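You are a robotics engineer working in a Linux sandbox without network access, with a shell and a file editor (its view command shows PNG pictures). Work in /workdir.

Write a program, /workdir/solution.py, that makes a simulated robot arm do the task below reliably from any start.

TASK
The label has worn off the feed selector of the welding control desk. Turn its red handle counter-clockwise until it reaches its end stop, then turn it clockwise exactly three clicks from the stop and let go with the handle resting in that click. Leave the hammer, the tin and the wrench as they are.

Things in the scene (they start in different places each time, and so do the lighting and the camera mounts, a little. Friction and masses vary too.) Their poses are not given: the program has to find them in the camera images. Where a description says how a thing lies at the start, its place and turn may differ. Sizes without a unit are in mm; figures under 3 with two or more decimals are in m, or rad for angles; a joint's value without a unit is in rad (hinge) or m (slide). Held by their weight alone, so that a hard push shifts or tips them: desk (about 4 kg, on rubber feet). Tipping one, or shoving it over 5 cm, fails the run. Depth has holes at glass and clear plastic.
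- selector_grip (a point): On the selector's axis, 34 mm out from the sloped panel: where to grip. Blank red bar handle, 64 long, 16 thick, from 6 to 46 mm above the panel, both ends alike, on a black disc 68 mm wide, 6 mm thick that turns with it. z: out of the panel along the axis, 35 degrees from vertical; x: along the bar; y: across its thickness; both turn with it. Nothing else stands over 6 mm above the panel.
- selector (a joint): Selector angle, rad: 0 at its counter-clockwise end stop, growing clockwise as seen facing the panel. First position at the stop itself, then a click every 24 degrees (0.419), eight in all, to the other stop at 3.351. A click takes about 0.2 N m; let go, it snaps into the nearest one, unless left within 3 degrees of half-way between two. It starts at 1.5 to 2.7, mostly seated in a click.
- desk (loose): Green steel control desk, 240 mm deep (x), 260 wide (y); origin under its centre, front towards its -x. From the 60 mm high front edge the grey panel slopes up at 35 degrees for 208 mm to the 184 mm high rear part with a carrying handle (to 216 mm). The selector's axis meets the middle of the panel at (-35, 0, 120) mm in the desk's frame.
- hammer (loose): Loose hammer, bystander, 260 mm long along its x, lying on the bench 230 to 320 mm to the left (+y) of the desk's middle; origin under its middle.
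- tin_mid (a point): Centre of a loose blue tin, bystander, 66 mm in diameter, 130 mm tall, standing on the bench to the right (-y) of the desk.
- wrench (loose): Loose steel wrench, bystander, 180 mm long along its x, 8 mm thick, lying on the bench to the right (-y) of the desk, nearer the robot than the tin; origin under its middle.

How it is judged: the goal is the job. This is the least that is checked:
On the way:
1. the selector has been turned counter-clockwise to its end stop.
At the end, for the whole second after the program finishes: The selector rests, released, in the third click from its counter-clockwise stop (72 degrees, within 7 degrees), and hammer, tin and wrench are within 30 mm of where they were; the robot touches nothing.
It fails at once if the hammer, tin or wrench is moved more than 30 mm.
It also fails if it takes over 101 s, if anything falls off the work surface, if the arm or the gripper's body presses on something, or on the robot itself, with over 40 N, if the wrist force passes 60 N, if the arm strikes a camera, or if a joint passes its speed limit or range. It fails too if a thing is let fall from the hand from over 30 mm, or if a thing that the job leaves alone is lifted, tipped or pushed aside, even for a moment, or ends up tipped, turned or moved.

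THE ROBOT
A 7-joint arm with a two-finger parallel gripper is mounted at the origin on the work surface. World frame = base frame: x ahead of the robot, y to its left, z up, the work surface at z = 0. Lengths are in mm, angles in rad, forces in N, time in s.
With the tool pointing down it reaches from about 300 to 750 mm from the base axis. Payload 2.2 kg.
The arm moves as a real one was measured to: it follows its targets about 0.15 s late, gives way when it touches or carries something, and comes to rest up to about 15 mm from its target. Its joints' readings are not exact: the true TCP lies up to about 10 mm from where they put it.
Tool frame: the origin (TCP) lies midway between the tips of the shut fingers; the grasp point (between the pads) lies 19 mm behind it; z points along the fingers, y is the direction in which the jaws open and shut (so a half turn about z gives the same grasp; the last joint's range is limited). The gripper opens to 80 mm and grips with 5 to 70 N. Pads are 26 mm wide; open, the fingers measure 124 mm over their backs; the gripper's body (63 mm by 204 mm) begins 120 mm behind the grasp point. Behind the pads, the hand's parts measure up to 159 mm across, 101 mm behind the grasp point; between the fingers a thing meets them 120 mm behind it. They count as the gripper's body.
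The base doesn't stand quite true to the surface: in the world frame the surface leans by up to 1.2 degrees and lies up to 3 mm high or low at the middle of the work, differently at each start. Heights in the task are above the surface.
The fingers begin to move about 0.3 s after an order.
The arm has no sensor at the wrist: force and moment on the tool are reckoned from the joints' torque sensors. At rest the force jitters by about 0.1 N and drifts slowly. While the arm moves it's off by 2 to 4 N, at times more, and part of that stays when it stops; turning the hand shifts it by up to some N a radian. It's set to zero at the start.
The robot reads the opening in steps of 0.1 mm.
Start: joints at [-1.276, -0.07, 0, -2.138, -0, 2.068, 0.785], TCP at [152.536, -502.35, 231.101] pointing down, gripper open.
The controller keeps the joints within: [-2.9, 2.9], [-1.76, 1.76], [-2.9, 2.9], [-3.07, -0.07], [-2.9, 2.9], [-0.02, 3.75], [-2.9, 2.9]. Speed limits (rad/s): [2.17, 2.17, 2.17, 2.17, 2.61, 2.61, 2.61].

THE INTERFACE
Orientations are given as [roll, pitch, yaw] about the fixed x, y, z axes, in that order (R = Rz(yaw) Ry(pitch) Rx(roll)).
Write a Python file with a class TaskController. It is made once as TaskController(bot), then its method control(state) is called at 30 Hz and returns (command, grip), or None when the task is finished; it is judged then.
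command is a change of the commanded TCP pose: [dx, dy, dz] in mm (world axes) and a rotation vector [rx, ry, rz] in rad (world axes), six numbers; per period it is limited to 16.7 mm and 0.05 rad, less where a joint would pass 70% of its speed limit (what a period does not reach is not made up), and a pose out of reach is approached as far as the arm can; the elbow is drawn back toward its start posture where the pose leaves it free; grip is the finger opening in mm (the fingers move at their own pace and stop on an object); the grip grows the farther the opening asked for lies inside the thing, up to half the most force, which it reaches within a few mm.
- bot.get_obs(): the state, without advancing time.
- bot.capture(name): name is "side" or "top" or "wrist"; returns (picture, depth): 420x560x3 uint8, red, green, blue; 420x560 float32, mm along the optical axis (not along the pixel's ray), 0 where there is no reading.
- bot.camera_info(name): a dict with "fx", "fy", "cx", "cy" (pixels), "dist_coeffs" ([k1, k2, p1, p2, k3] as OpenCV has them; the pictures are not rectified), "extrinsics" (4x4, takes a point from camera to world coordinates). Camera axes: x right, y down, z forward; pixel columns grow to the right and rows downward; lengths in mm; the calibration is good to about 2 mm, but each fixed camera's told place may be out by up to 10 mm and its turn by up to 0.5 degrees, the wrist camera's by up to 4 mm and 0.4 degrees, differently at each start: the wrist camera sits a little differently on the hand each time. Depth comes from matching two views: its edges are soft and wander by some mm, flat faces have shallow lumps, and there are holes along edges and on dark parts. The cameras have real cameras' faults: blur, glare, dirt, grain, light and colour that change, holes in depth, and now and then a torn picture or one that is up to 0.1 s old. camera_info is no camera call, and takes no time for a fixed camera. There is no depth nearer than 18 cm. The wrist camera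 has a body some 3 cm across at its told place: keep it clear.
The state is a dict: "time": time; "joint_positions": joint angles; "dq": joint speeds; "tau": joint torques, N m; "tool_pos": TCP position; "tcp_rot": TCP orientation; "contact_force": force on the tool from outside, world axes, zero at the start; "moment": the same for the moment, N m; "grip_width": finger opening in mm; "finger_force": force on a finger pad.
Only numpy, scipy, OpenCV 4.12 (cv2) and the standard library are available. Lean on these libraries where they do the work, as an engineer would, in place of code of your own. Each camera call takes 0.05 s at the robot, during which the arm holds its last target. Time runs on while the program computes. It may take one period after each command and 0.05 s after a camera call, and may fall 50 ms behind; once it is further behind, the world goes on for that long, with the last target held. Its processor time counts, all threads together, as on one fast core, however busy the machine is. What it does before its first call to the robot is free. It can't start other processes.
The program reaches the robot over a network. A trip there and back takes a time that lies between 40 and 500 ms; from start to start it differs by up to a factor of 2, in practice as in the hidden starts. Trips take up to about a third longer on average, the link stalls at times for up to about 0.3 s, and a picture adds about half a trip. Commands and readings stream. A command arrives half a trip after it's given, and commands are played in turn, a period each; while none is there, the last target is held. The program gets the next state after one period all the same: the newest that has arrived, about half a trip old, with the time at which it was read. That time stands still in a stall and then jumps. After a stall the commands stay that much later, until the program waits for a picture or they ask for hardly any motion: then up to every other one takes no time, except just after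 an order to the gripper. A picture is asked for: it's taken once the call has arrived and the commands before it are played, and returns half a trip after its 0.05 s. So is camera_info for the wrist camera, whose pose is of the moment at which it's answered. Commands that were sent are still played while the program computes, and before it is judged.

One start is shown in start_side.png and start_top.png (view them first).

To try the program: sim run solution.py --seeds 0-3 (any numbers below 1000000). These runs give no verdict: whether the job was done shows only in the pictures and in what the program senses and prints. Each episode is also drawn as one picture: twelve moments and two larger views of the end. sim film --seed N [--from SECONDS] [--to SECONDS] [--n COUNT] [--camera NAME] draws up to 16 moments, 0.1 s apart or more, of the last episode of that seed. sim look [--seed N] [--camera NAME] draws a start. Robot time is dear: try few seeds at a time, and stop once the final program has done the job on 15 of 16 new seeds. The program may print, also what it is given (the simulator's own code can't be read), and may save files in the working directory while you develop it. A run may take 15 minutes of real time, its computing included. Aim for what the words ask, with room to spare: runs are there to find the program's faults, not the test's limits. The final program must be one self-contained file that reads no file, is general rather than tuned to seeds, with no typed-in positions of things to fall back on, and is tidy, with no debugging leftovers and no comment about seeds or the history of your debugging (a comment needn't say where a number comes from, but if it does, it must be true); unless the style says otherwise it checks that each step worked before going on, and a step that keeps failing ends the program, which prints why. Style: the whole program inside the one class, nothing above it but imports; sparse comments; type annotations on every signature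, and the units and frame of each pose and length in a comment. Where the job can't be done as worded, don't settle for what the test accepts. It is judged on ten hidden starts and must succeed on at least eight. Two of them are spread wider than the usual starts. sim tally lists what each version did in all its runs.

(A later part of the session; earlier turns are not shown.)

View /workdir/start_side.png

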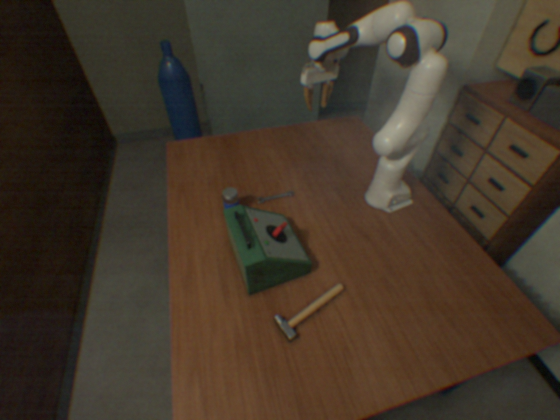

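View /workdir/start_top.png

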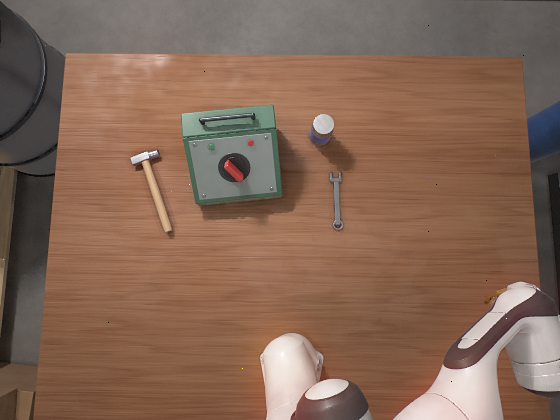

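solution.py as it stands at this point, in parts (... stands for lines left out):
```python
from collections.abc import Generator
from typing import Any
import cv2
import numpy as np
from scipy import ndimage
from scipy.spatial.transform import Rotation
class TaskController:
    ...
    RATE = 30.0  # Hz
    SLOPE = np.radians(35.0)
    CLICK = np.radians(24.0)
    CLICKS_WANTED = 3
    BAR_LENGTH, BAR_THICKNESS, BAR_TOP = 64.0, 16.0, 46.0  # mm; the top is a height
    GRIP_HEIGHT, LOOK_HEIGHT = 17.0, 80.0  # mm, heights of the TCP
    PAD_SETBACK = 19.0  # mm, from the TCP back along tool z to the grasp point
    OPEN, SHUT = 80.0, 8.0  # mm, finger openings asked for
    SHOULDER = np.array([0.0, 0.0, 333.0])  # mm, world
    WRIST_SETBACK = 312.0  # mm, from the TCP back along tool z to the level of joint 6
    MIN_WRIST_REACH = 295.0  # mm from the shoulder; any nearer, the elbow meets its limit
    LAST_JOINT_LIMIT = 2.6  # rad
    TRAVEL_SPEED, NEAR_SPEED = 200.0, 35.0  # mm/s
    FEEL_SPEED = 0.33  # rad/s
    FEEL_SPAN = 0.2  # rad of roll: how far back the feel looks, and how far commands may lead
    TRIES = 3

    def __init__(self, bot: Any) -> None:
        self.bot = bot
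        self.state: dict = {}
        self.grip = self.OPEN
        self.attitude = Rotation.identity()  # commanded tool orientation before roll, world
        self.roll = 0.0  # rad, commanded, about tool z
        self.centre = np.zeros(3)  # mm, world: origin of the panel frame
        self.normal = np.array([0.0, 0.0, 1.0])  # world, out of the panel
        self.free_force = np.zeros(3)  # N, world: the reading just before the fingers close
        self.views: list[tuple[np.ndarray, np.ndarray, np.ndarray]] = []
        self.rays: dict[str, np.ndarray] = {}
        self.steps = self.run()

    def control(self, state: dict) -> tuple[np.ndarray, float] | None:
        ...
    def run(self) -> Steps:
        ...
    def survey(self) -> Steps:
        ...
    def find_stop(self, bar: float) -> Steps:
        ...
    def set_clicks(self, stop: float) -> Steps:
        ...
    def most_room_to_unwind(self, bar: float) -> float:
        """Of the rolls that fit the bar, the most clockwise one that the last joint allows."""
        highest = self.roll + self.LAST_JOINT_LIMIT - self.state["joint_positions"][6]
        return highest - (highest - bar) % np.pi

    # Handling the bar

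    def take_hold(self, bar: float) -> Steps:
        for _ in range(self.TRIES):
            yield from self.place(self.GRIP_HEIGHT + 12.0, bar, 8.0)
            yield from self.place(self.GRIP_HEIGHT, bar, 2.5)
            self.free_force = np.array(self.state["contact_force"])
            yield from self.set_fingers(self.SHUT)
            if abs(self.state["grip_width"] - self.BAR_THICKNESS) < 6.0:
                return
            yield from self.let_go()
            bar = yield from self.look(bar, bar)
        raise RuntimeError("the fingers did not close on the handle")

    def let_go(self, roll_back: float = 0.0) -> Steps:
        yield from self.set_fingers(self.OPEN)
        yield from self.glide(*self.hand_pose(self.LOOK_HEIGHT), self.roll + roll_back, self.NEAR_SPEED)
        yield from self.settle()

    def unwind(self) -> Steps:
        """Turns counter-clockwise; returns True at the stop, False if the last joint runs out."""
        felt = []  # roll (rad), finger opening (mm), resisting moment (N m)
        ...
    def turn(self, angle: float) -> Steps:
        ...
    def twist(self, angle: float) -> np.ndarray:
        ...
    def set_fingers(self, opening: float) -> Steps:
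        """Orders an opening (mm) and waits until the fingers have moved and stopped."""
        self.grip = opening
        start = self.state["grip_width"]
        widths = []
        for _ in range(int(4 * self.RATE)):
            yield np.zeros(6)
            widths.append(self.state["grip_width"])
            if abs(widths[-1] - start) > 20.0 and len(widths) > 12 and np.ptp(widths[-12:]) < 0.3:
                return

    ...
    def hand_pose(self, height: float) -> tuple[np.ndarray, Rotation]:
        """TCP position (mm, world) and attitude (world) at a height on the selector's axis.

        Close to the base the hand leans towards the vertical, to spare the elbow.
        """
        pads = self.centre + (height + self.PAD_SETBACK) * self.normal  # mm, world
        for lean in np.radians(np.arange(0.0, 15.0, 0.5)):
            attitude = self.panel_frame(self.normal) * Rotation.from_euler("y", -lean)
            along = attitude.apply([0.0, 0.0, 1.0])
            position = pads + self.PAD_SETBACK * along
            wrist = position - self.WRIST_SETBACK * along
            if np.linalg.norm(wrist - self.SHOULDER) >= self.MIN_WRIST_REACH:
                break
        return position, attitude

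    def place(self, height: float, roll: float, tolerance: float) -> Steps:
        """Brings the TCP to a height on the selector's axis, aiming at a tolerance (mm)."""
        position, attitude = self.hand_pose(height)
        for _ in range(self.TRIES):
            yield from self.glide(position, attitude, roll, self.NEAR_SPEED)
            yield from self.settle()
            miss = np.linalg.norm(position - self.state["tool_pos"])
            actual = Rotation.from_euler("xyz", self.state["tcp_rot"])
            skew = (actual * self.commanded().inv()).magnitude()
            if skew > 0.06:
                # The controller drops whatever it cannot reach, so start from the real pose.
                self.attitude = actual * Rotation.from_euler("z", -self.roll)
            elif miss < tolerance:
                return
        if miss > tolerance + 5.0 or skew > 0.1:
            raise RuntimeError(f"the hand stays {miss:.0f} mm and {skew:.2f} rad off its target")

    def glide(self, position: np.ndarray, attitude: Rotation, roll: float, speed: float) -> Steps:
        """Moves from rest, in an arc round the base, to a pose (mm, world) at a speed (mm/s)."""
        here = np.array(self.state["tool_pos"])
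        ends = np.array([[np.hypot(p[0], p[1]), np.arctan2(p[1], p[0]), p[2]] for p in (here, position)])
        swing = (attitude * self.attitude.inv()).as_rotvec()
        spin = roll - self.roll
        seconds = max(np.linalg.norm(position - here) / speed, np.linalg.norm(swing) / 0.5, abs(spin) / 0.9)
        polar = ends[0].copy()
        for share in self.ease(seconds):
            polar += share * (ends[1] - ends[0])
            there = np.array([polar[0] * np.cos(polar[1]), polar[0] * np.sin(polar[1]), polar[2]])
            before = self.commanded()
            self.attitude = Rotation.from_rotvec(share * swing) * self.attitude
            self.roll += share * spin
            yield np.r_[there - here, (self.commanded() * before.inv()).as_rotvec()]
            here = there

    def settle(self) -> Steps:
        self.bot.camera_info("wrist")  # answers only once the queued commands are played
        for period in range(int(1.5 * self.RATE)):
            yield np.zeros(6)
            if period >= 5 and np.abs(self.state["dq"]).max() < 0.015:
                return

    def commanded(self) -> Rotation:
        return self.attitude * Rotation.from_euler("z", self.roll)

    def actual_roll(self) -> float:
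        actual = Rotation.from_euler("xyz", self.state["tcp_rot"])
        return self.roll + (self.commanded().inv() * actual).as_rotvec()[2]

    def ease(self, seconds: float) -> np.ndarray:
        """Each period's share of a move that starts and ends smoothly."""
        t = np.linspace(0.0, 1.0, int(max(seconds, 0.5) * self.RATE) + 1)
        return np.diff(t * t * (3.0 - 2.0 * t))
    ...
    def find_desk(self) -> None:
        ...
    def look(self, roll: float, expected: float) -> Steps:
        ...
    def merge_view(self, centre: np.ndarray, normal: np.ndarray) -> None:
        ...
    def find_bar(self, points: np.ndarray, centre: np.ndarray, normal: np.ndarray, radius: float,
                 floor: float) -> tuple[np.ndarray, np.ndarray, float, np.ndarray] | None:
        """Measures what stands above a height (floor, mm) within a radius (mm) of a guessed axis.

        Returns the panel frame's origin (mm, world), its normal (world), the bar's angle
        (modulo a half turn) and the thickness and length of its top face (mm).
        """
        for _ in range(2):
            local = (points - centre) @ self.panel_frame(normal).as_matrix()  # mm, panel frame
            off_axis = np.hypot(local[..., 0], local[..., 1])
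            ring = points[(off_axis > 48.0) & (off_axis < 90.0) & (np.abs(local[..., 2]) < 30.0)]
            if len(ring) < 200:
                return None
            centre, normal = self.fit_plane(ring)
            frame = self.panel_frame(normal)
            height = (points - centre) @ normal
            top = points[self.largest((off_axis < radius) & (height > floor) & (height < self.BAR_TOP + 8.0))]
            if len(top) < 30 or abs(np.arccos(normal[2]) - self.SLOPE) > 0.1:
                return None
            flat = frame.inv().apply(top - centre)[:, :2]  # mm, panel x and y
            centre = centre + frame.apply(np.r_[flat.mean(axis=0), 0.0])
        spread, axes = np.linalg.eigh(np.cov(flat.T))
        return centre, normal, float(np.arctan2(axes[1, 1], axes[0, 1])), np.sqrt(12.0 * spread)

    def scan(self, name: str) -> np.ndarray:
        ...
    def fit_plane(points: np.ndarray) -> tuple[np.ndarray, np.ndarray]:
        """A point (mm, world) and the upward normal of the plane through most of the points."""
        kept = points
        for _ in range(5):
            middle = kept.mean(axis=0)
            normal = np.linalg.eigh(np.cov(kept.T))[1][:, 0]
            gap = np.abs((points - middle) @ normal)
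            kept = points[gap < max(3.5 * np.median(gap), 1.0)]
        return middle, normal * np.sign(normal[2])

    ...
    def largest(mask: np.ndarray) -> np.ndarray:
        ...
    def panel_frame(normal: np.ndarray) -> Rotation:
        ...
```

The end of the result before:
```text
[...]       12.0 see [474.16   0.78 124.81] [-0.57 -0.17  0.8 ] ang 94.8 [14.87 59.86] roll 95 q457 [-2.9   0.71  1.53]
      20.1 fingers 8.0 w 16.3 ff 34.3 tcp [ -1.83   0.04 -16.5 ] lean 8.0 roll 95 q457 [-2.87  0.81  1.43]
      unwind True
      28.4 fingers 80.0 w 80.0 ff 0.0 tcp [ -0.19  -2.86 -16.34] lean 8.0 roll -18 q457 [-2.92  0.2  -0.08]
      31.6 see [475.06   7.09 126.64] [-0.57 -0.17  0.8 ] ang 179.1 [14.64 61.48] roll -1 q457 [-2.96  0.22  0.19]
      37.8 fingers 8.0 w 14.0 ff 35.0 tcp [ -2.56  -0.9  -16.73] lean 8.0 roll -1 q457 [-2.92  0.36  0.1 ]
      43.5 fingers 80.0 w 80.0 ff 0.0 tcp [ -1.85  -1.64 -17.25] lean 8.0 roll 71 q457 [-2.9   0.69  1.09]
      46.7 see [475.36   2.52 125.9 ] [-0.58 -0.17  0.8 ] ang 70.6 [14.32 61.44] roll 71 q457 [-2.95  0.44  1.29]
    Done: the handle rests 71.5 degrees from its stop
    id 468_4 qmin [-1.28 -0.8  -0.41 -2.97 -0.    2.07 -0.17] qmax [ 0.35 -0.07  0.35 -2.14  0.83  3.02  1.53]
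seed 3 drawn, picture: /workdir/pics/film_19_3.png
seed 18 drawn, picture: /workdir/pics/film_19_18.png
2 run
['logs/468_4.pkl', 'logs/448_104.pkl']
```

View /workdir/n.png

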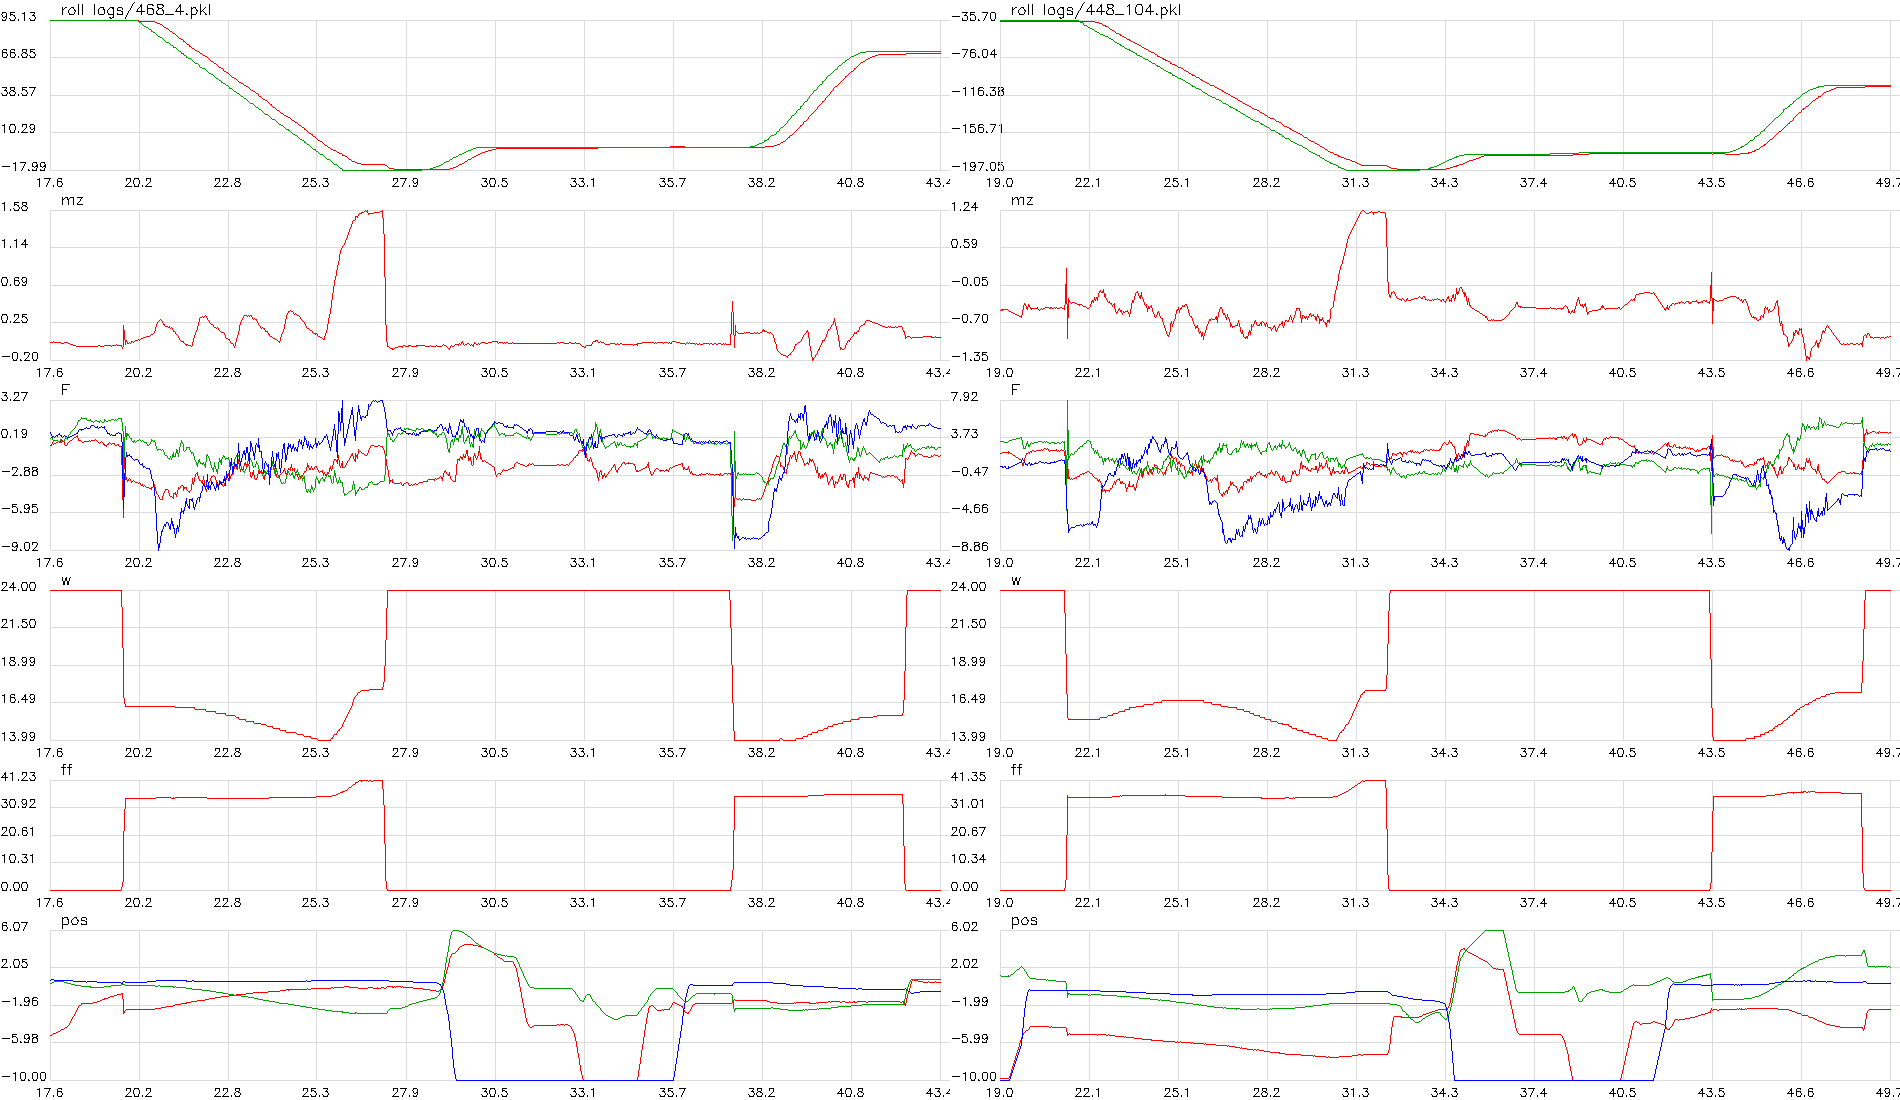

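```bash
cd /workdir; python3 - <<'E'
s=open('solution.py').read()
def rep(a,b):
    global s
    assert s.count(a)==1,a
    s=s.replace(a,b)
rep("MIN_WRIST_REACH = 295.0  # mm from the shoulder; any nearer, the elbow meets its limit","MIN_WRIST_REACH = 305.0  # mm from the shoulder; keeps the elbow off its limit")
rep('''            miss = np.linalg.norm(position - self.state["tool_pos"])
''','''            if np.linalg.norm(self.state["contact_force"]) > 28.0:
                raise RuntimeError("the open hand has run into something")
            miss = np.linalg.norm(position - self.state["tool_pos"])  # mm
''')
rep('''        self.views: list[tuple[np.ndarray, np.ndarray, np.ndarray]] = []
        self.rays: dict[str, np.ndarray] = {}
''','''        self.views: list[tuple] = []  # centre (mm), normal, tool x and y axes; all world
        self.rays: dict[str, np.ndarray] = {}  # camera frame, per mm of depth
''')
rep('''        here = np.array(self.state["tool_pos"])
''','''        here = np.array(self.state["tool_pos"])  # mm, world
''')
rep("        polar = ends[0].copy()\n","        polar = ends[0].copy()  # radius (mm), bearing (rad), z (mm), world\n")
rep("            position = pads + self.PAD_SETBACK * along\n            wrist = position - self.WRIST_SETBACK * along\n","            position = pads + self.PAD_SETBACK * along\n            wrist = position - self.WRIST_SETBACK * along  # mm, world\n")
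rep('''    def commanded(self) -> Rotation:
''','''    def commanded(self) -> Rotation:
        """The commanded tool orientation in the world."""
''')
rep('''    def actual_roll(self) -> float:
''','''    def actual_roll(self) -> float:
        """The measured roll (rad, panel frame)."""
''')
rep('''    def take_hold(self, bar: float) -> Steps:
''','''    def take_hold(self, bar: float) -> Steps:
        """Closes the fingers on the bar, which lies at an angle (rad, panel frame)."""
''')
rep('''    def let_go(self, roll_back: float = 0.0) -> Steps:
''','''    def let_go(self, roll_back: float = 0.0) -> Steps:
        """Opens the fingers, then backs off along the axis while rolling clockwise (rad)."""
''')
rep("            gap = np.abs((points - middle) @ normal)\n","            gap = np.abs((points - middle) @ normal)  # mm\n")
rep("            height = (points - centre) @ normal\n","            height = (points - centre) @ normal  # mm\n")
rep("        start = self.state[\"grip_width\"]\n","        start = self.state[\"grip_width\"]  # mm\n")
open('solution.py','w').write(s)
E
cat solution.py; sim run solution.py --seeds 100-107 | tee r1.txt
```

```text
from collections.abc import Generator
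from typing import Any

import cv2
import numpy as np
from scipy import ndimage
from scipy.spatial.transform import Rotation


class TaskController:
    """Feels for the selector's counter-clockwise stop, then sets it three clicks clockwise.

    Lengths are in mm and angles in rad. Points and directions are in the world frame unless
    a comment says otherwise. Panel frame: origin where the selector's axis meets the panel,
    x up the slope, z into the panel. Bar angle and hand roll are about that z, from that x,
    so they grow clockwise. Heights are along the panel's outward normal, from its face.
    """

    Steps = Generator[np.ndarray, None, Any]  # yields [dx, dy, dz, rx, ry, rz], world axes

    RATE = 30.0  # Hz
    SLOPE = np.radians(35.0)
    CLICK = np.radians(24.0)
    CLICKS_WANTED = 3
    BAR_LENGTH, BAR_THICKNESS, BAR_TOP = 64.0, 16.0, 46.0  # mm; the top is a height
    GRIP_HEIGHT, LOOK_HEIGHT = 17.0, 80.0  # mm, heights of the TCP
    PAD_SETBACK = 19.0  # mm, from the TCP back along tool z to the grasp point
    OPEN, SHUT = 80.0, 8.0  # mm, finger openings asked for
    SHOULDER = np.array([0.0, 0.0, 333.0])  # mm, world
    WRIST_SETBACK = 312.0  # mm, from the TCP back along tool z to the level of joint 6
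    MIN_WRIST_REACH = 305.0  # mm from the shoulder; keeps the elbow off its limit
    LAST_JOINT_LIMIT = 2.6  # rad
    TRAVEL_SPEED, NEAR_SPEED = 200.0, 35.0  # mm/s
    FEEL_SPEED = 0.33  # rad/s
    FEEL_SPAN = 0.2  # rad of roll: how far back the feel looks, and how far commands may lead
    TRIES = 3

    def __init__(self, bot: Any) -> None:
        self.bot = bot
        self.state: dict = {}
        self.grip = self.OPEN
        self.attitude = Rotation.identity()  # commanded tool orientation before roll, world
        self.roll = 0.0  # rad, commanded, about tool z
        self.centre = np.zeros(3)  # mm, world: origin of the panel frame
        self.normal = np.array([0.0, 0.0, 1.0])  # world, out of the panel
        self.free_force = np.zeros(3)  # N, world: the reading just before the fingers close
        self.views: list[tuple] = []  # centre (mm), normal, tool x and y axes; all world
        self.rays: dict[str, np.ndarray] = {}  # camera frame, per mm of depth
        self.steps = self.run()

    def control(self, state: dict) -> tuple[np.ndarray, float] | None:
        self.state = state
        command = next(self.steps, None)
        return None if command is None else (command, self.grip)

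    # The job

    def run(self) -> Steps:
        try:
            self.find_desk()
            bar = yield from self.survey()
            stop = yield from self.find_stop(bar)
            yield from self.set_clicks(stop)
        except RuntimeError as error:
            print(f"Giving up: {error}")
            if self.grip != self.OPEN:
                yield from self.let_go()

    def survey(self) -> Steps:
        """Looks at the bar from three rolls and returns its angle."""
        self.attitude = Rotation.from_euler("xyz", self.state["tcp_rot"])
        position, attitude = self.hand_pose(self.LOOK_HEIGHT)
        above = position + [0.0, 0.0, 100.0]  # mm, world: clear of the carrying handle
        yield from self.glide(above, attitude, 0.0, self.TRAVEL_SPEED)
        yield from self.settle()
        yield from self.glide(position, attitude, 0.0, 2.0 * self.NEAR_SPEED)
        yield from self.settle()
        bar = yield from self.look(0.0, 0.0)
        bar = self.most_room_to_unwind(bar)
        yield from self.look(bar - 2.0, bar)
        return (yield from self.look(bar, bar))

    def find_stop(self, bar: float) -> Steps:
        """Turns the bar to its counter-clockwise stop and returns its angle there."""
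        for _ in range(self.TRIES):
            yield from self.take_hold(bar)
            blocked = yield from self.unwind()
            reached = self.actual_roll()
            yield from self.let_go(0.3)
            bar = yield from self.look(self.roll, self.roll)
            if blocked and bar - reached > np.radians(3.0):  # the hand went on, the bar did not
                return bar
            bar = self.most_room_to_unwind(bar)
            bar = yield from self.look(bar, bar)
        raise RuntimeError("the counter-clockwise stop was not felt")

    def set_clicks(self, stop: float) -> Steps:
        """Turns the bar from its stop (rad, panel frame) and checks where it comes to rest."""
        goal, bar = stop + self.CLICKS_WANTED * self.CLICK, stop
        for _ in range(self.TRIES):
            yield from self.take_hold(bar)
            yield from self.turn(goal - bar)
            yield from self.let_go()
            bar = yield from self.look(self.roll, goal)
            if abs(bar - goal) < np.radians(6.0):
                print(f"Done: the handle rests {np.degrees(bar - stop):.1f} degrees from its stop")
                return
        raise RuntimeError(f"the handle rests {np.degrees(bar - stop):.0f} degrees from its stop")

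    def most_room_to_unwind(self, bar: float) -> float:
        """Of the rolls that fit the bar, the most clockwise one that the last joint allows."""
        highest = self.roll + self.LAST_JOINT_LIMIT - self.state["joint_positions"][6]
        return highest - (highest - bar) % np.pi

    # Handling the bar

    def take_hold(self, bar: float) -> Steps:
        """Closes the fingers on the bar, which lies at an angle (rad, panel frame)."""
        for _ in range(self.TRIES):
            yield from self.place(self.GRIP_HEIGHT + 12.0, bar, 8.0)
            yield from self.place(self.GRIP_HEIGHT, bar, 2.5)
            self.free_force = np.array(self.state["contact_force"])
            yield from self.set_fingers(self.SHUT)
            if abs(self.state["grip_width"] - self.BAR_THICKNESS) < 6.0:
                return
            yield from self.let_go()
            bar = yield from self.look(bar, bar)
        raise RuntimeError("the fingers did not close on the handle")

    def let_go(self, roll_back: float = 0.0) -> Steps:
        """Opens the fingers, then backs off along the axis while rolling clockwise (rad)."""
        yield from self.set_fingers(self.OPEN)
        yield from self.glide(*self.hand_pose(self.LOOK_HEIGHT), self.roll + roll_back, self.NEAR_SPEED)
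        yield from self.settle()

    def unwind(self) -> Steps:
        """Turns counter-clockwise; returns True at the stop, False if the last joint runs out."""
        felt = []  # roll (rad), finger opening (mm), resisting moment (N m)
        blocked = False
        while not blocked and self.state["joint_positions"][6] > -self.LAST_JOINT_LIMIT:
            if len(felt) > 20.0 * self.RATE:
                raise RuntimeError("the hand does not get round")
            roll = self.actual_roll()
            felt.append((roll, self.state["grip_width"], -self.state["moment"] @ self.normal))
            # The moment drifts, so look for a quick rise while the bar prises the fingers apart.
            recent = np.array([sample for sample in felt if sample[0] < roll + self.FEEL_SPAN])
            _, prised, rise = recent[-1] - np.percentile(recent, 20, axis=0)
            blocked = (prised > 0.9 and rise > 0.6) or prised > 2.0
            yield self.twist(-self.FEEL_SPEED / self.RATE if roll - self.roll < self.FEEL_SPAN else 0.0)
        yield from self.settle()
        return blocked

    def turn(self, angle: float) -> Steps:
        for share in self.ease(abs(angle) / 0.35):
            yield self.twist(share * angle)
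        yield from self.settle()

    def twist(self, angle: float) -> np.ndarray:
        """One period's command: rolls the hand and gives way to force, so the desk stays put."""
        force = self.state["contact_force"] - self.free_force  # N, world
        size = np.linalg.norm(force)
        if size > 35.0:
            raise RuntimeError(f"the handle pushes back with {size:.0f} N")
        give = 0.3 * force * (1.0 - 4.0 / max(size, 4.0))  # mm/s, world
        self.roll += angle
        return np.r_[give / self.RATE, self.attitude.apply([0.0, 0.0, angle])]

    def set_fingers(self, opening: float) -> Steps:
        """Orders an opening (mm) and waits until the fingers have moved and stopped."""
        self.grip = opening
        start = self.state["grip_width"]  # mm
        widths = []
        for _ in range(int(4 * self.RATE)):
            yield np.zeros(6)
            widths.append(self.state["grip_width"])
            if abs(widths[-1] - start) > 20.0 and len(widths) > 12 and np.ptp(widths[-12:]) < 0.3:
                return

    # Moving the arm

    def hand_pose(self, height: float) -> tuple[np.ndarray, Rotation]:
        """TCP position (mm, world) and attitude (world) at a height on the selector's axis.

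        Close to the base the hand leans towards the vertical, to spare the elbow.
        """
        pads = self.centre + (height + self.PAD_SETBACK) * self.normal  # mm, world
        for lean in np.radians(np.arange(0.0, 15.0, 0.5)):
            attitude = self.panel_frame(self.normal) * Rotation.from_euler("y", -lean)
            along = attitude.apply([0.0, 0.0, 1.0])
            position = pads + self.PAD_SETBACK * along
            wrist = position - self.WRIST_SETBACK * along  # mm, world
            if np.linalg.norm(wrist - self.SHOULDER) >= self.MIN_WRIST_REACH:
                break
        return position, attitude

    def place(self, height: float, roll: float, tolerance: float) -> Steps:
        """Brings the TCP to a height on the selector's axis, aiming at a tolerance (mm)."""
        position, attitude = self.hand_pose(height)
        for _ in range(self.TRIES):
            yield from self.glide(position, attitude, roll, self.NEAR_SPEED)
            yield from self.settle()
            if np.linalg.norm(self.state["contact_force"]) > 28.0:
                raise RuntimeError("the open hand has run into something")
            miss = np.linalg.norm(position - self.state["tool_pos"])  # mm
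            actual = Rotation.from_euler("xyz", self.state["tcp_rot"])
            skew = (actual * self.commanded().inv()).magnitude()
            if skew > 0.06:
                # The controller drops whatever it cannot reach, so start from the real pose.
                self.attitude = actual * Rotation.from_euler("z", -self.roll)
            elif miss < tolerance:
                return
        if miss > tolerance + 5.0 or skew > 0.1:
            raise RuntimeError(f"the hand stays {miss:.0f} mm and {skew:.2f} rad off its target")

    def glide(self, position: np.ndarray, attitude: Rotation, roll: float, speed: float) -> Steps:
        """Moves from rest, in an arc round the base, to a pose (mm, world) at a speed (mm/s)."""
        here = np.array(self.state["tool_pos"])  # mm, world
        ends = np.array([[np.hypot(p[0], p[1]), np.arctan2(p[1], p[0]), p[2]] for p in (here, position)])
        swing = (attitude * self.attitude.inv()).as_rotvec()
        spin = roll - self.roll
        seconds = max(np.linalg.norm(position - here) / speed, np.linalg.norm(swing) / 0.5, abs(spin) / 0.9)
        polar = ends[0].copy()  # radius (mm), bearing (rad), z (mm), world
        for share in self.ease(seconds):
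            polar += share * (ends[1] - ends[0])
            there = np.array([polar[0] * np.cos(polar[1]), polar[0] * np.sin(polar[1]), polar[2]])
            before = self.commanded()
            self.attitude = Rotation.from_rotvec(share * swing) * self.attitude
            self.roll += share * spin
            yield np.r_[there - here, (self.commanded() * before.inv()).as_rotvec()]
            here = there

    def settle(self) -> Steps:
        self.bot.camera_info("wrist")  # answers only once the queued commands are played
        for period in range(int(1.5 * self.RATE)):
            yield np.zeros(6)
            if period >= 5 and np.abs(self.state["dq"]).max() < 0.015:
                return

    def commanded(self) -> Rotation:
        """The commanded tool orientation in the world."""
        return self.attitude * Rotation.from_euler("z", self.roll)

    def actual_roll(self) -> float:
        """The measured roll (rad, panel frame)."""
        actual = Rotation.from_euler("xyz", self.state["tcp_rot"])
        return self.roll + (self.commanded().inv() * actual).as_rotvec()[2]

    def ease(self, seconds: float) -> np.ndarray:
        """Each period's share of a move that starts and ends smoothly."""
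        t = np.linspace(0.0, 1.0, int(max(seconds, 0.5) * self.RATE) + 1)
        return np.diff(t * t * (3.0 - 2.0 * t))

    # Seeing

    def find_desk(self) -> None:
        """Finds the panel frame roughly: the largest face that has the panel's slope and level."""
        for name in ("top", "top", "top", "side", "side"):
            points = self.scan(name)
            known = np.isfinite(points[..., 2])
            weight = cv2.GaussianBlur(known.astype(float), (0, 0), 2.5)
            smooth = cv2.GaussianBlur(np.nan_to_num(points), (0, 0), 2.5) / (weight[..., None] + 1e-9)
            normals = np.cross(np.gradient(smooth, axis=0), np.gradient(smooth, axis=1))
            tilt = np.arctan2(np.hypot(normals[..., 0], normals[..., 1]), np.abs(normals[..., 2]))
            level = np.abs(points[..., 2] - 120.0) < 70.0  # mm, world z
            face = points[self.largest(level & (np.abs(tilt - self.SLOPE) < 0.25))]
            if len(face) < 500:
                continue
            found = self.find_bar(points, *self.fit_plane(face), 75.0, 28.0)
            if found is not None:
                self.centre, self.normal = found[:2]
                return
        raise RuntimeError("no sloped panel with a handle is in view")

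    def look(self, roll: float, expected: float) -> Steps:
        """Refines the panel frame; returns the bar's angle, taken nearest to the expected one."""
        for attempt in range(5):
            yield from self.place(self.LOOK_HEIGHT + 12.0 * attempt, roll, 12.0)
            found = self.find_bar(self.scan("wrist"), self.centre, self.normal, 70.0, 38.0)
            if found is None:
                continue
            centre, normal, angle, size = found
            if np.abs(size - [self.BAR_THICKNESS, self.BAR_LENGTH - 2.0]).max() < 6.0:
                self.merge_view(centre, normal)
                return expected + (angle - expected + np.pi / 2) % np.pi - np.pi / 2
        raise RuntimeError("the wrist camera does not show the whole handle")

    def merge_view(self, centre: np.ndarray, normal: np.ndarray) -> None:
        """Fits the centre (mm, world) to all views, with the camera's offset (mm, tool x and y)."""
        tool_axes = Rotation.from_euler("xyz", self.state["tcp_rot"]).as_matrix()[:, :2]
        self.views.append((centre, normal, tool_axes))
        centres, normals, axes = zip(*self.views)
        rows = [np.c_[np.eye(3), xy] for xy in axes] + [np.c_[np.zeros((2, 3)), 0.25 * np.eye(2)]]
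        self.centre = np.linalg.lstsq(np.vstack(rows), np.r_[np.ravel(centres), 0.0, 0.0], rcond=None)[0][:3]
        total = np.sum(normals, axis=0)
        self.normal = total / np.linalg.norm(total)

    def find_bar(self, points: np.ndarray, centre: np.ndarray, normal: np.ndarray, radius: float,
                 floor: float) -> tuple[np.ndarray, np.ndarray, float, np.ndarray] | None:
        """Measures what stands above a height (floor, mm) within a radius (mm) of a guessed axis.

        Returns the panel frame's origin (mm, world), its normal (world), the bar's angle
        (modulo a half turn) and the thickness and length of its top face (mm).
        """
        for _ in range(2):
            local = (points - centre) @ self.panel_frame(normal).as_matrix()  # mm, panel frame
            off_axis = np.hypot(local[..., 0], local[..., 1])
            ring = points[(off_axis > 48.0) & (off_axis < 90.0) & (np.abs(local[..., 2]) < 30.0)]
            if len(ring) < 200:
                return None
            centre, normal = self.fit_plane(ring)
            frame = self.panel_frame(normal)
            height = (points - centre) @ normal  # mm
            top = points[self.largest((off_axis < radius) & (height > floor) & (height < self.BAR_TOP + 8.0))]
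            if len(top) < 30 or abs(np.arccos(normal[2]) - self.SLOPE) > 0.1:
                return None
            flat = frame.inv().apply(top - centre)[:, :2]  # mm, panel x and y
            centre = centre + frame.apply(np.r_[flat.mean(axis=0), 0.0])
        spread, axes = np.linalg.eigh(np.cov(flat.T))
        return centre, normal, float(np.arctan2(axes[1, 1], axes[0, 1])), np.sqrt(12.0 * spread)

    def scan(self, name: str) -> np.ndarray:
        """A camera's depth picture as points (mm, world), NaN where there is no reading."""
        depth = self.bot.capture(name)[1]
        info = self.bot.camera_info(name)
        if name not in self.rays:
            matrix = np.array([[info["fx"], 0.0, info["cx"]], [0.0, info["fy"], info["cy"]], [0.0, 0.0, 1.0]])
            pixels = np.dstack(np.indices(depth.shape)[::-1]).reshape(-1, 1, 2).astype(float)
            flat = cv2.undistortPoints(pixels, matrix, np.asarray(info["dist_coeffs"], float))
            self.rays[name] = np.dstack([flat.reshape(*depth.shape, 2), np.ones(depth.shape)])
        pose = np.asarray(info["extrinsics"])  # camera to world, mm
        return (self.rays[name] * np.where(depth > 0, depth, np.nan)[..., None]) @ pose[:3, :3].T + pose[:3, 3]

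    @staticmethod
    def fit_plane(points: np.ndarray) -> tuple[np.ndarray, np.ndarray]:
        """A point (mm, world) and the upward normal of the plane through most of the points."""
        kept = points
        for _ in range(5):
            middle = kept.mean(axis=0)
            normal = np.linalg.eigh(np.cov(kept.T))[1][:, 0]
            gap = np.abs((points - middle) @ normal)  # mm
            kept = points[gap < max(3.5 * np.median(gap), 1.0)]
        return middle, normal * np.sign(normal[2])

    @staticmethod
    def largest(mask: np.ndarray) -> np.ndarray:
        labels, count = ndimage.label(mask)
        return labels == 1 + np.bincount(labels.ravel())[1:].argmax() if count else mask

    @staticmethod
    def panel_frame(normal: np.ndarray) -> Rotation:
        """The panel frame's orientation in the world."""
        up = np.array([0.0, 0.0, 1.0]) - normal[2] * normal
        up /= np.linalg.norm(up)
        return Rotation.from_matrix(np.c_[up, np.cross(up, normal), -normal])
seed 100: ran (54.52 s, 0.16 s of it while the program computed)
  peaks (forces smoothed over 0.04 s; joint_speed as a share of its limit): {'wrist_N': 11.01, 'joint_speed': 0.4}
  printed:
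    Done: the handle rests 72.3 degrees from its stop
seed 101: ran (52.66 s, 0.17 s of it while the program computed)
  peaks (forces smoothed over 0.04 s; joint_speed as a share of its limit): {'wrist_N': 13.81, 'joint_speed': 0.45}
  printed:
    Done: the handle rests 71.9 degrees from its stop
seed 102: ran (52.78 s, 0.17 s of it while the program computed)
  peaks (forces smoothed over 0.04 s; joint_speed as a share of its limit): {'wrist_N': 9.67, 'joint_speed': 0.59}
  printed:
    Done: the handle rests 71.3 degrees from its stop
seed 103: ran (52.61 s, 0.16 s of it while the program computed)
  peaks (forces smoothed over 0.04 s; joint_speed as a share of its limit): {'wrist_N': 9.6, 'joint_speed': 0.5}
  printed:
    Done: the handle rests 72.1 degrees from its stop
seed 104: ran (53.21 s, 0.17 s of it while the program computed)
  peaks (forces smoothed over 0.04 s; joint_speed as a share of its limit): {'wrist_N': 14.42, 'joint_speed': 0.62}
  printed:
    Done: the handle rests 71.2 degrees from its stop
seed 105: ran (54.69 s, 0.14 s of it while the program computed)
  peaks (forces smoothed over 0.04 s; joint_speed as a share of its limit): {'wrist_N': 10.67, 'joint_speed': 0.52}
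  printed:
    Done: the handle rests 72.1 degrees from its stop
seed 106: ran (54.53 s, 0.17 s of it while the program computed)
  peaks (forces smoothed over 0.04 s; joint_speed as a share of its limit): {'wrist_N': 11.15, 'joint_speed': 0.36}
  printed:
    Done: the handle rests 71.9 degrees from its stop
seed 107: ran (50.61 s, 0.18 s of it while the program computed)
  peaks (forces smoothed over 0.04 s; joint_speed as a share of its limit): {'wrist_N': 5.62, 'joint_speed': 0.43}
  printed:
    Done: the handle rests 71.8 degrees from its stop
seed 100 drawn, picture: /workdir/pics/film_27_100.png
seed 101 drawn, picture: /workdir/pics/film_27_101.png
seed 102 drawn, picture: /workdir/pics/film_27_102.png
seed 103 drawn, picture: /workdir/pics/film_27_103.png
seed 104 drawn, picture: /workdir/pics/film_27_104.png
seed 105 drawn, picture: /workdir/pics/film_27_105.png
seed 106 drawn, picture: /workdir/pics/film_27_106.png
seed 107 drawn, picture: /workdir/pics/film_27_107.png
8 run
```

```bash
cd /workdir; sim run solution.py --seeds 108-115 | tee r2.txt; python3 -c "
import cv2,numpy as np
F=[l.split()[-1] for f in('r1.txt','r2.txt') for l in open(f) if 'picture:' in l]
I=[cv2.imread(f) for f in F]
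E=[cv2.resize(i[675:],None,fx=.54,fy=.54,interpolation=cv2.INTER_AREA) for i in I];E+=[E[0]*0]*2
cv2.imwrite('m.png',np.vstack([np.hstack(E[k:k+3]) for k in range(0,18,3)]))
D=[cv2.addWeighted(i[:225,:300],.5,i[450:675,900:],.5,0) for i in I]
cv2.imwrite('n.png',cv2.resize(np.vstack([np.hstack(D[k:k+4]) for k in range(0,16,4)]),None,fx=1.6,fy=1.6))"; sim tally
```

View /workdir/m.png

View /workdir/n.png

```text
seed 108: ran (53.79 s, 0.17 s of it while the program computed)
  peaks (forces smoothed over 0.04 s; joint_speed as a share of its limit): {'wrist_N': 8.55, 'joint_speed': 0.5}
  printed:
    Done: the handle rests 72.3 degrees from its stop
seed 109: ran (52.7 s, 0.18 s of it while the program computed)
  peaks (forces smoothed over 0.04 s; joint_speed as a share of its limit): {'wrist_N': 15.56, 'joint_speed': 0.41}
  printed:
    Done: the handle rests 71.5 degrees from its stop
seed 110: ran (55.2 s, 0.18 s of it while the program computed)
  peaks (forces smoothed over 0.04 s; joint_speed as a share of its limit): {'wrist_N': 9.83, 'joint_speed': 0.49}
  printed:
    Done: the handle rests 72.2 degrees from its stop
seed 111: ran (50.77 s, 0.17 s of it while the program computed)
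  peaks (forces smoothed over 0.04 s; joint_speed as a share of its limit): {'wrist_N': 12.16, 'joint_speed': 0.52}
  printed:
    Done: the handle rests 72.4 degrees from its stop
seed 112: ran (52.08 s, 0.17 s of it while the program computed)
  peaks (forces smoothed over 0.04 s; joint_speed as a share of its limit): {'wrist_N': 11.38, 'joint_speed': 0.52}
  printed:
    Done: the handle rests 71.6 degrees from its stop
seed 113: ran (49.62 s, 0.17 s of it while the program computed)
  peaks (forces smoothed over 0.04 s; joint_speed as a share of its limit): {'wrist_N': 11.08, 'joint_speed': 0.52}
  printed:
    Done: the handle rests 71.5 degrees from its stop
seed 114: ran (51.65 s, 0.16 s of it while the program computed)
  peaks (forces smoothed over 0.04 s; joint_speed as a share of its limit): {'wrist_N': 10.83, 'joint_speed': 0.49}
  printed:
    Done: the handle rests 71.7 degrees from its stop
seed 115: ran (46.46 s, 0.17 s of it while the program computed)
  peaks (forces smoothed over 0.04 s; joint_speed as a share of its limit): {'wrist_N': 7.3, 'joint_speed': 0.49}
  printed:
    Done: the handle rests 71.0 degrees from its stop
seed 108 drawn, picture: /workdir/pics/film_35_108.png
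seed 109 drawn, picture: /workdir/pics/film_35_109.png
seed 110 drawn, picture: /workdir/pics/film_35_110.png
seed 111 drawn, picture: /workdir/pics/film_35_111.png
seed 112 drawn, picture: /workdir/pics/film_35_112.png
seed 113 drawn, picture: /workdir/pics/film_35_113.png
seed 114 drawn, picture: /workdir/pics/film_35_114.png
seed 115 drawn, picture: /workdir/pics/film_35_115.png
8 run
version 1, grab.py: 7 runs, on seeds 0-6; peak wrist force 0 N, highest fall 0 mm, largest shift of a thing to be left alone 0 mm
version 2, probe.py: 3 runs, on seeds 4-6; peak wrist force 2 N, highest fall 0 mm, largest shift of a thing to be left alone 0 mm
version 3, probe2.py: 1 runs, on seeds 3; peak wrist force 1 N, highest fall 0 mm, largest shift of a thing to be left alone 0 mm
version 4, dev.py: 2 runs, on seeds 3,5; peak wrist force 20 N, highest fall 0 mm, largest shift of a thing to be left alone 0 mm
version 5, dev.py: 4 runs, on seeds 0,5,11,18; peak wrist force 13 N, highest fall 0 mm, largest shift of a thing to be left alone 0 mm
version 6, dev_lean.py: 2 runs, on seeds 3,18; peak wrist force 10 N, highest fall 0 mm, largest shift of a thing to be left alone 0 mm
version 7, solution.py as it stands: 16 runs, on seeds 100-115; peak wrist force 16 N, highest fall 0 mm, largest shift of a thing to be left alone 0 mm
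```

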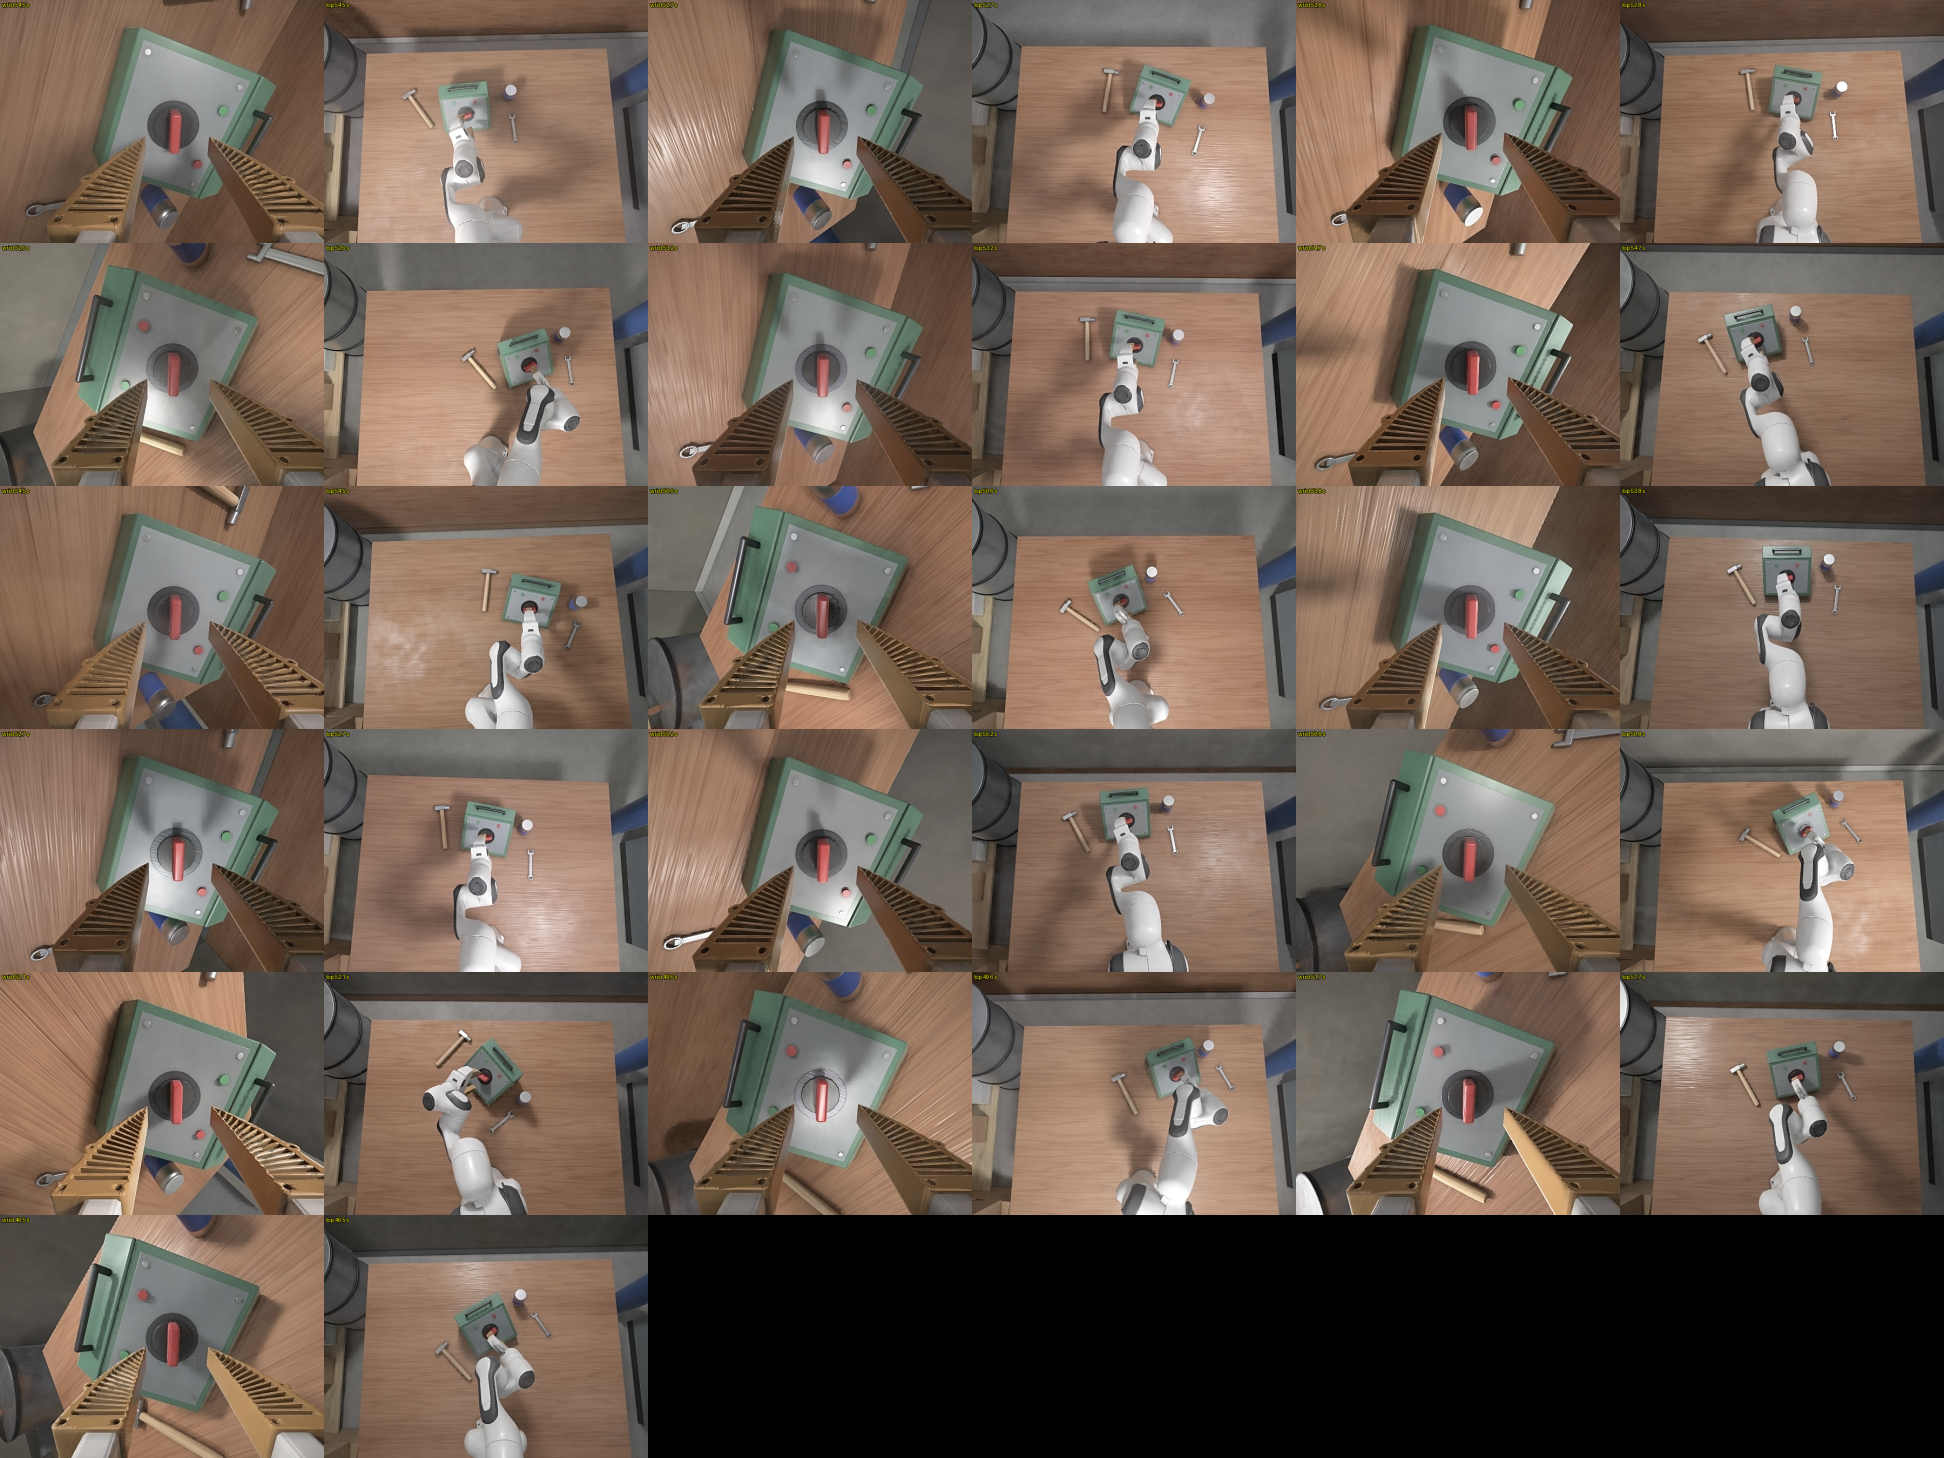

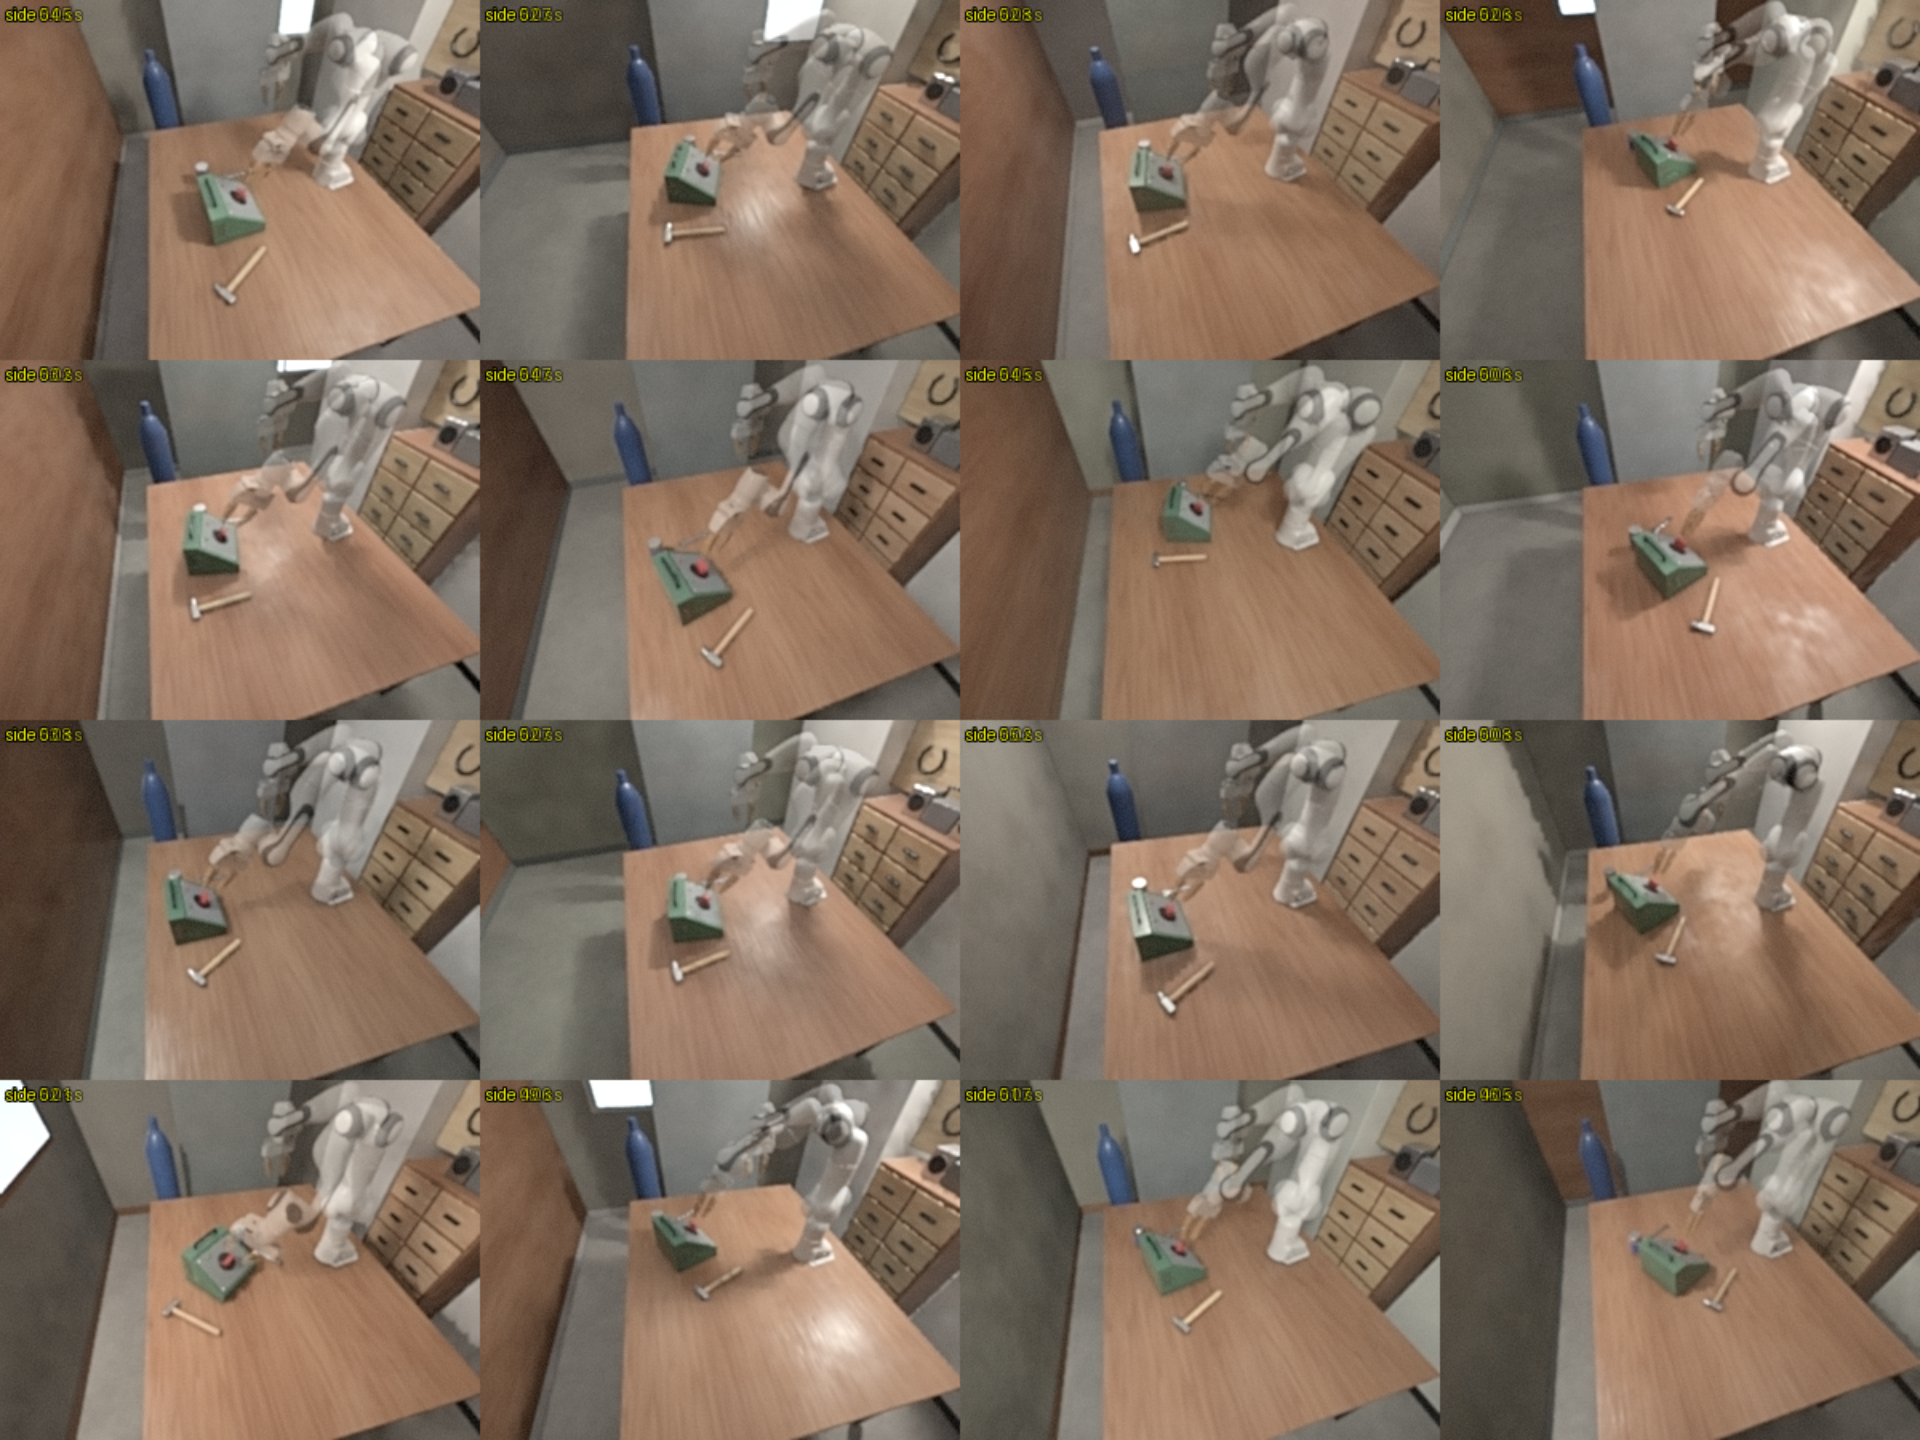

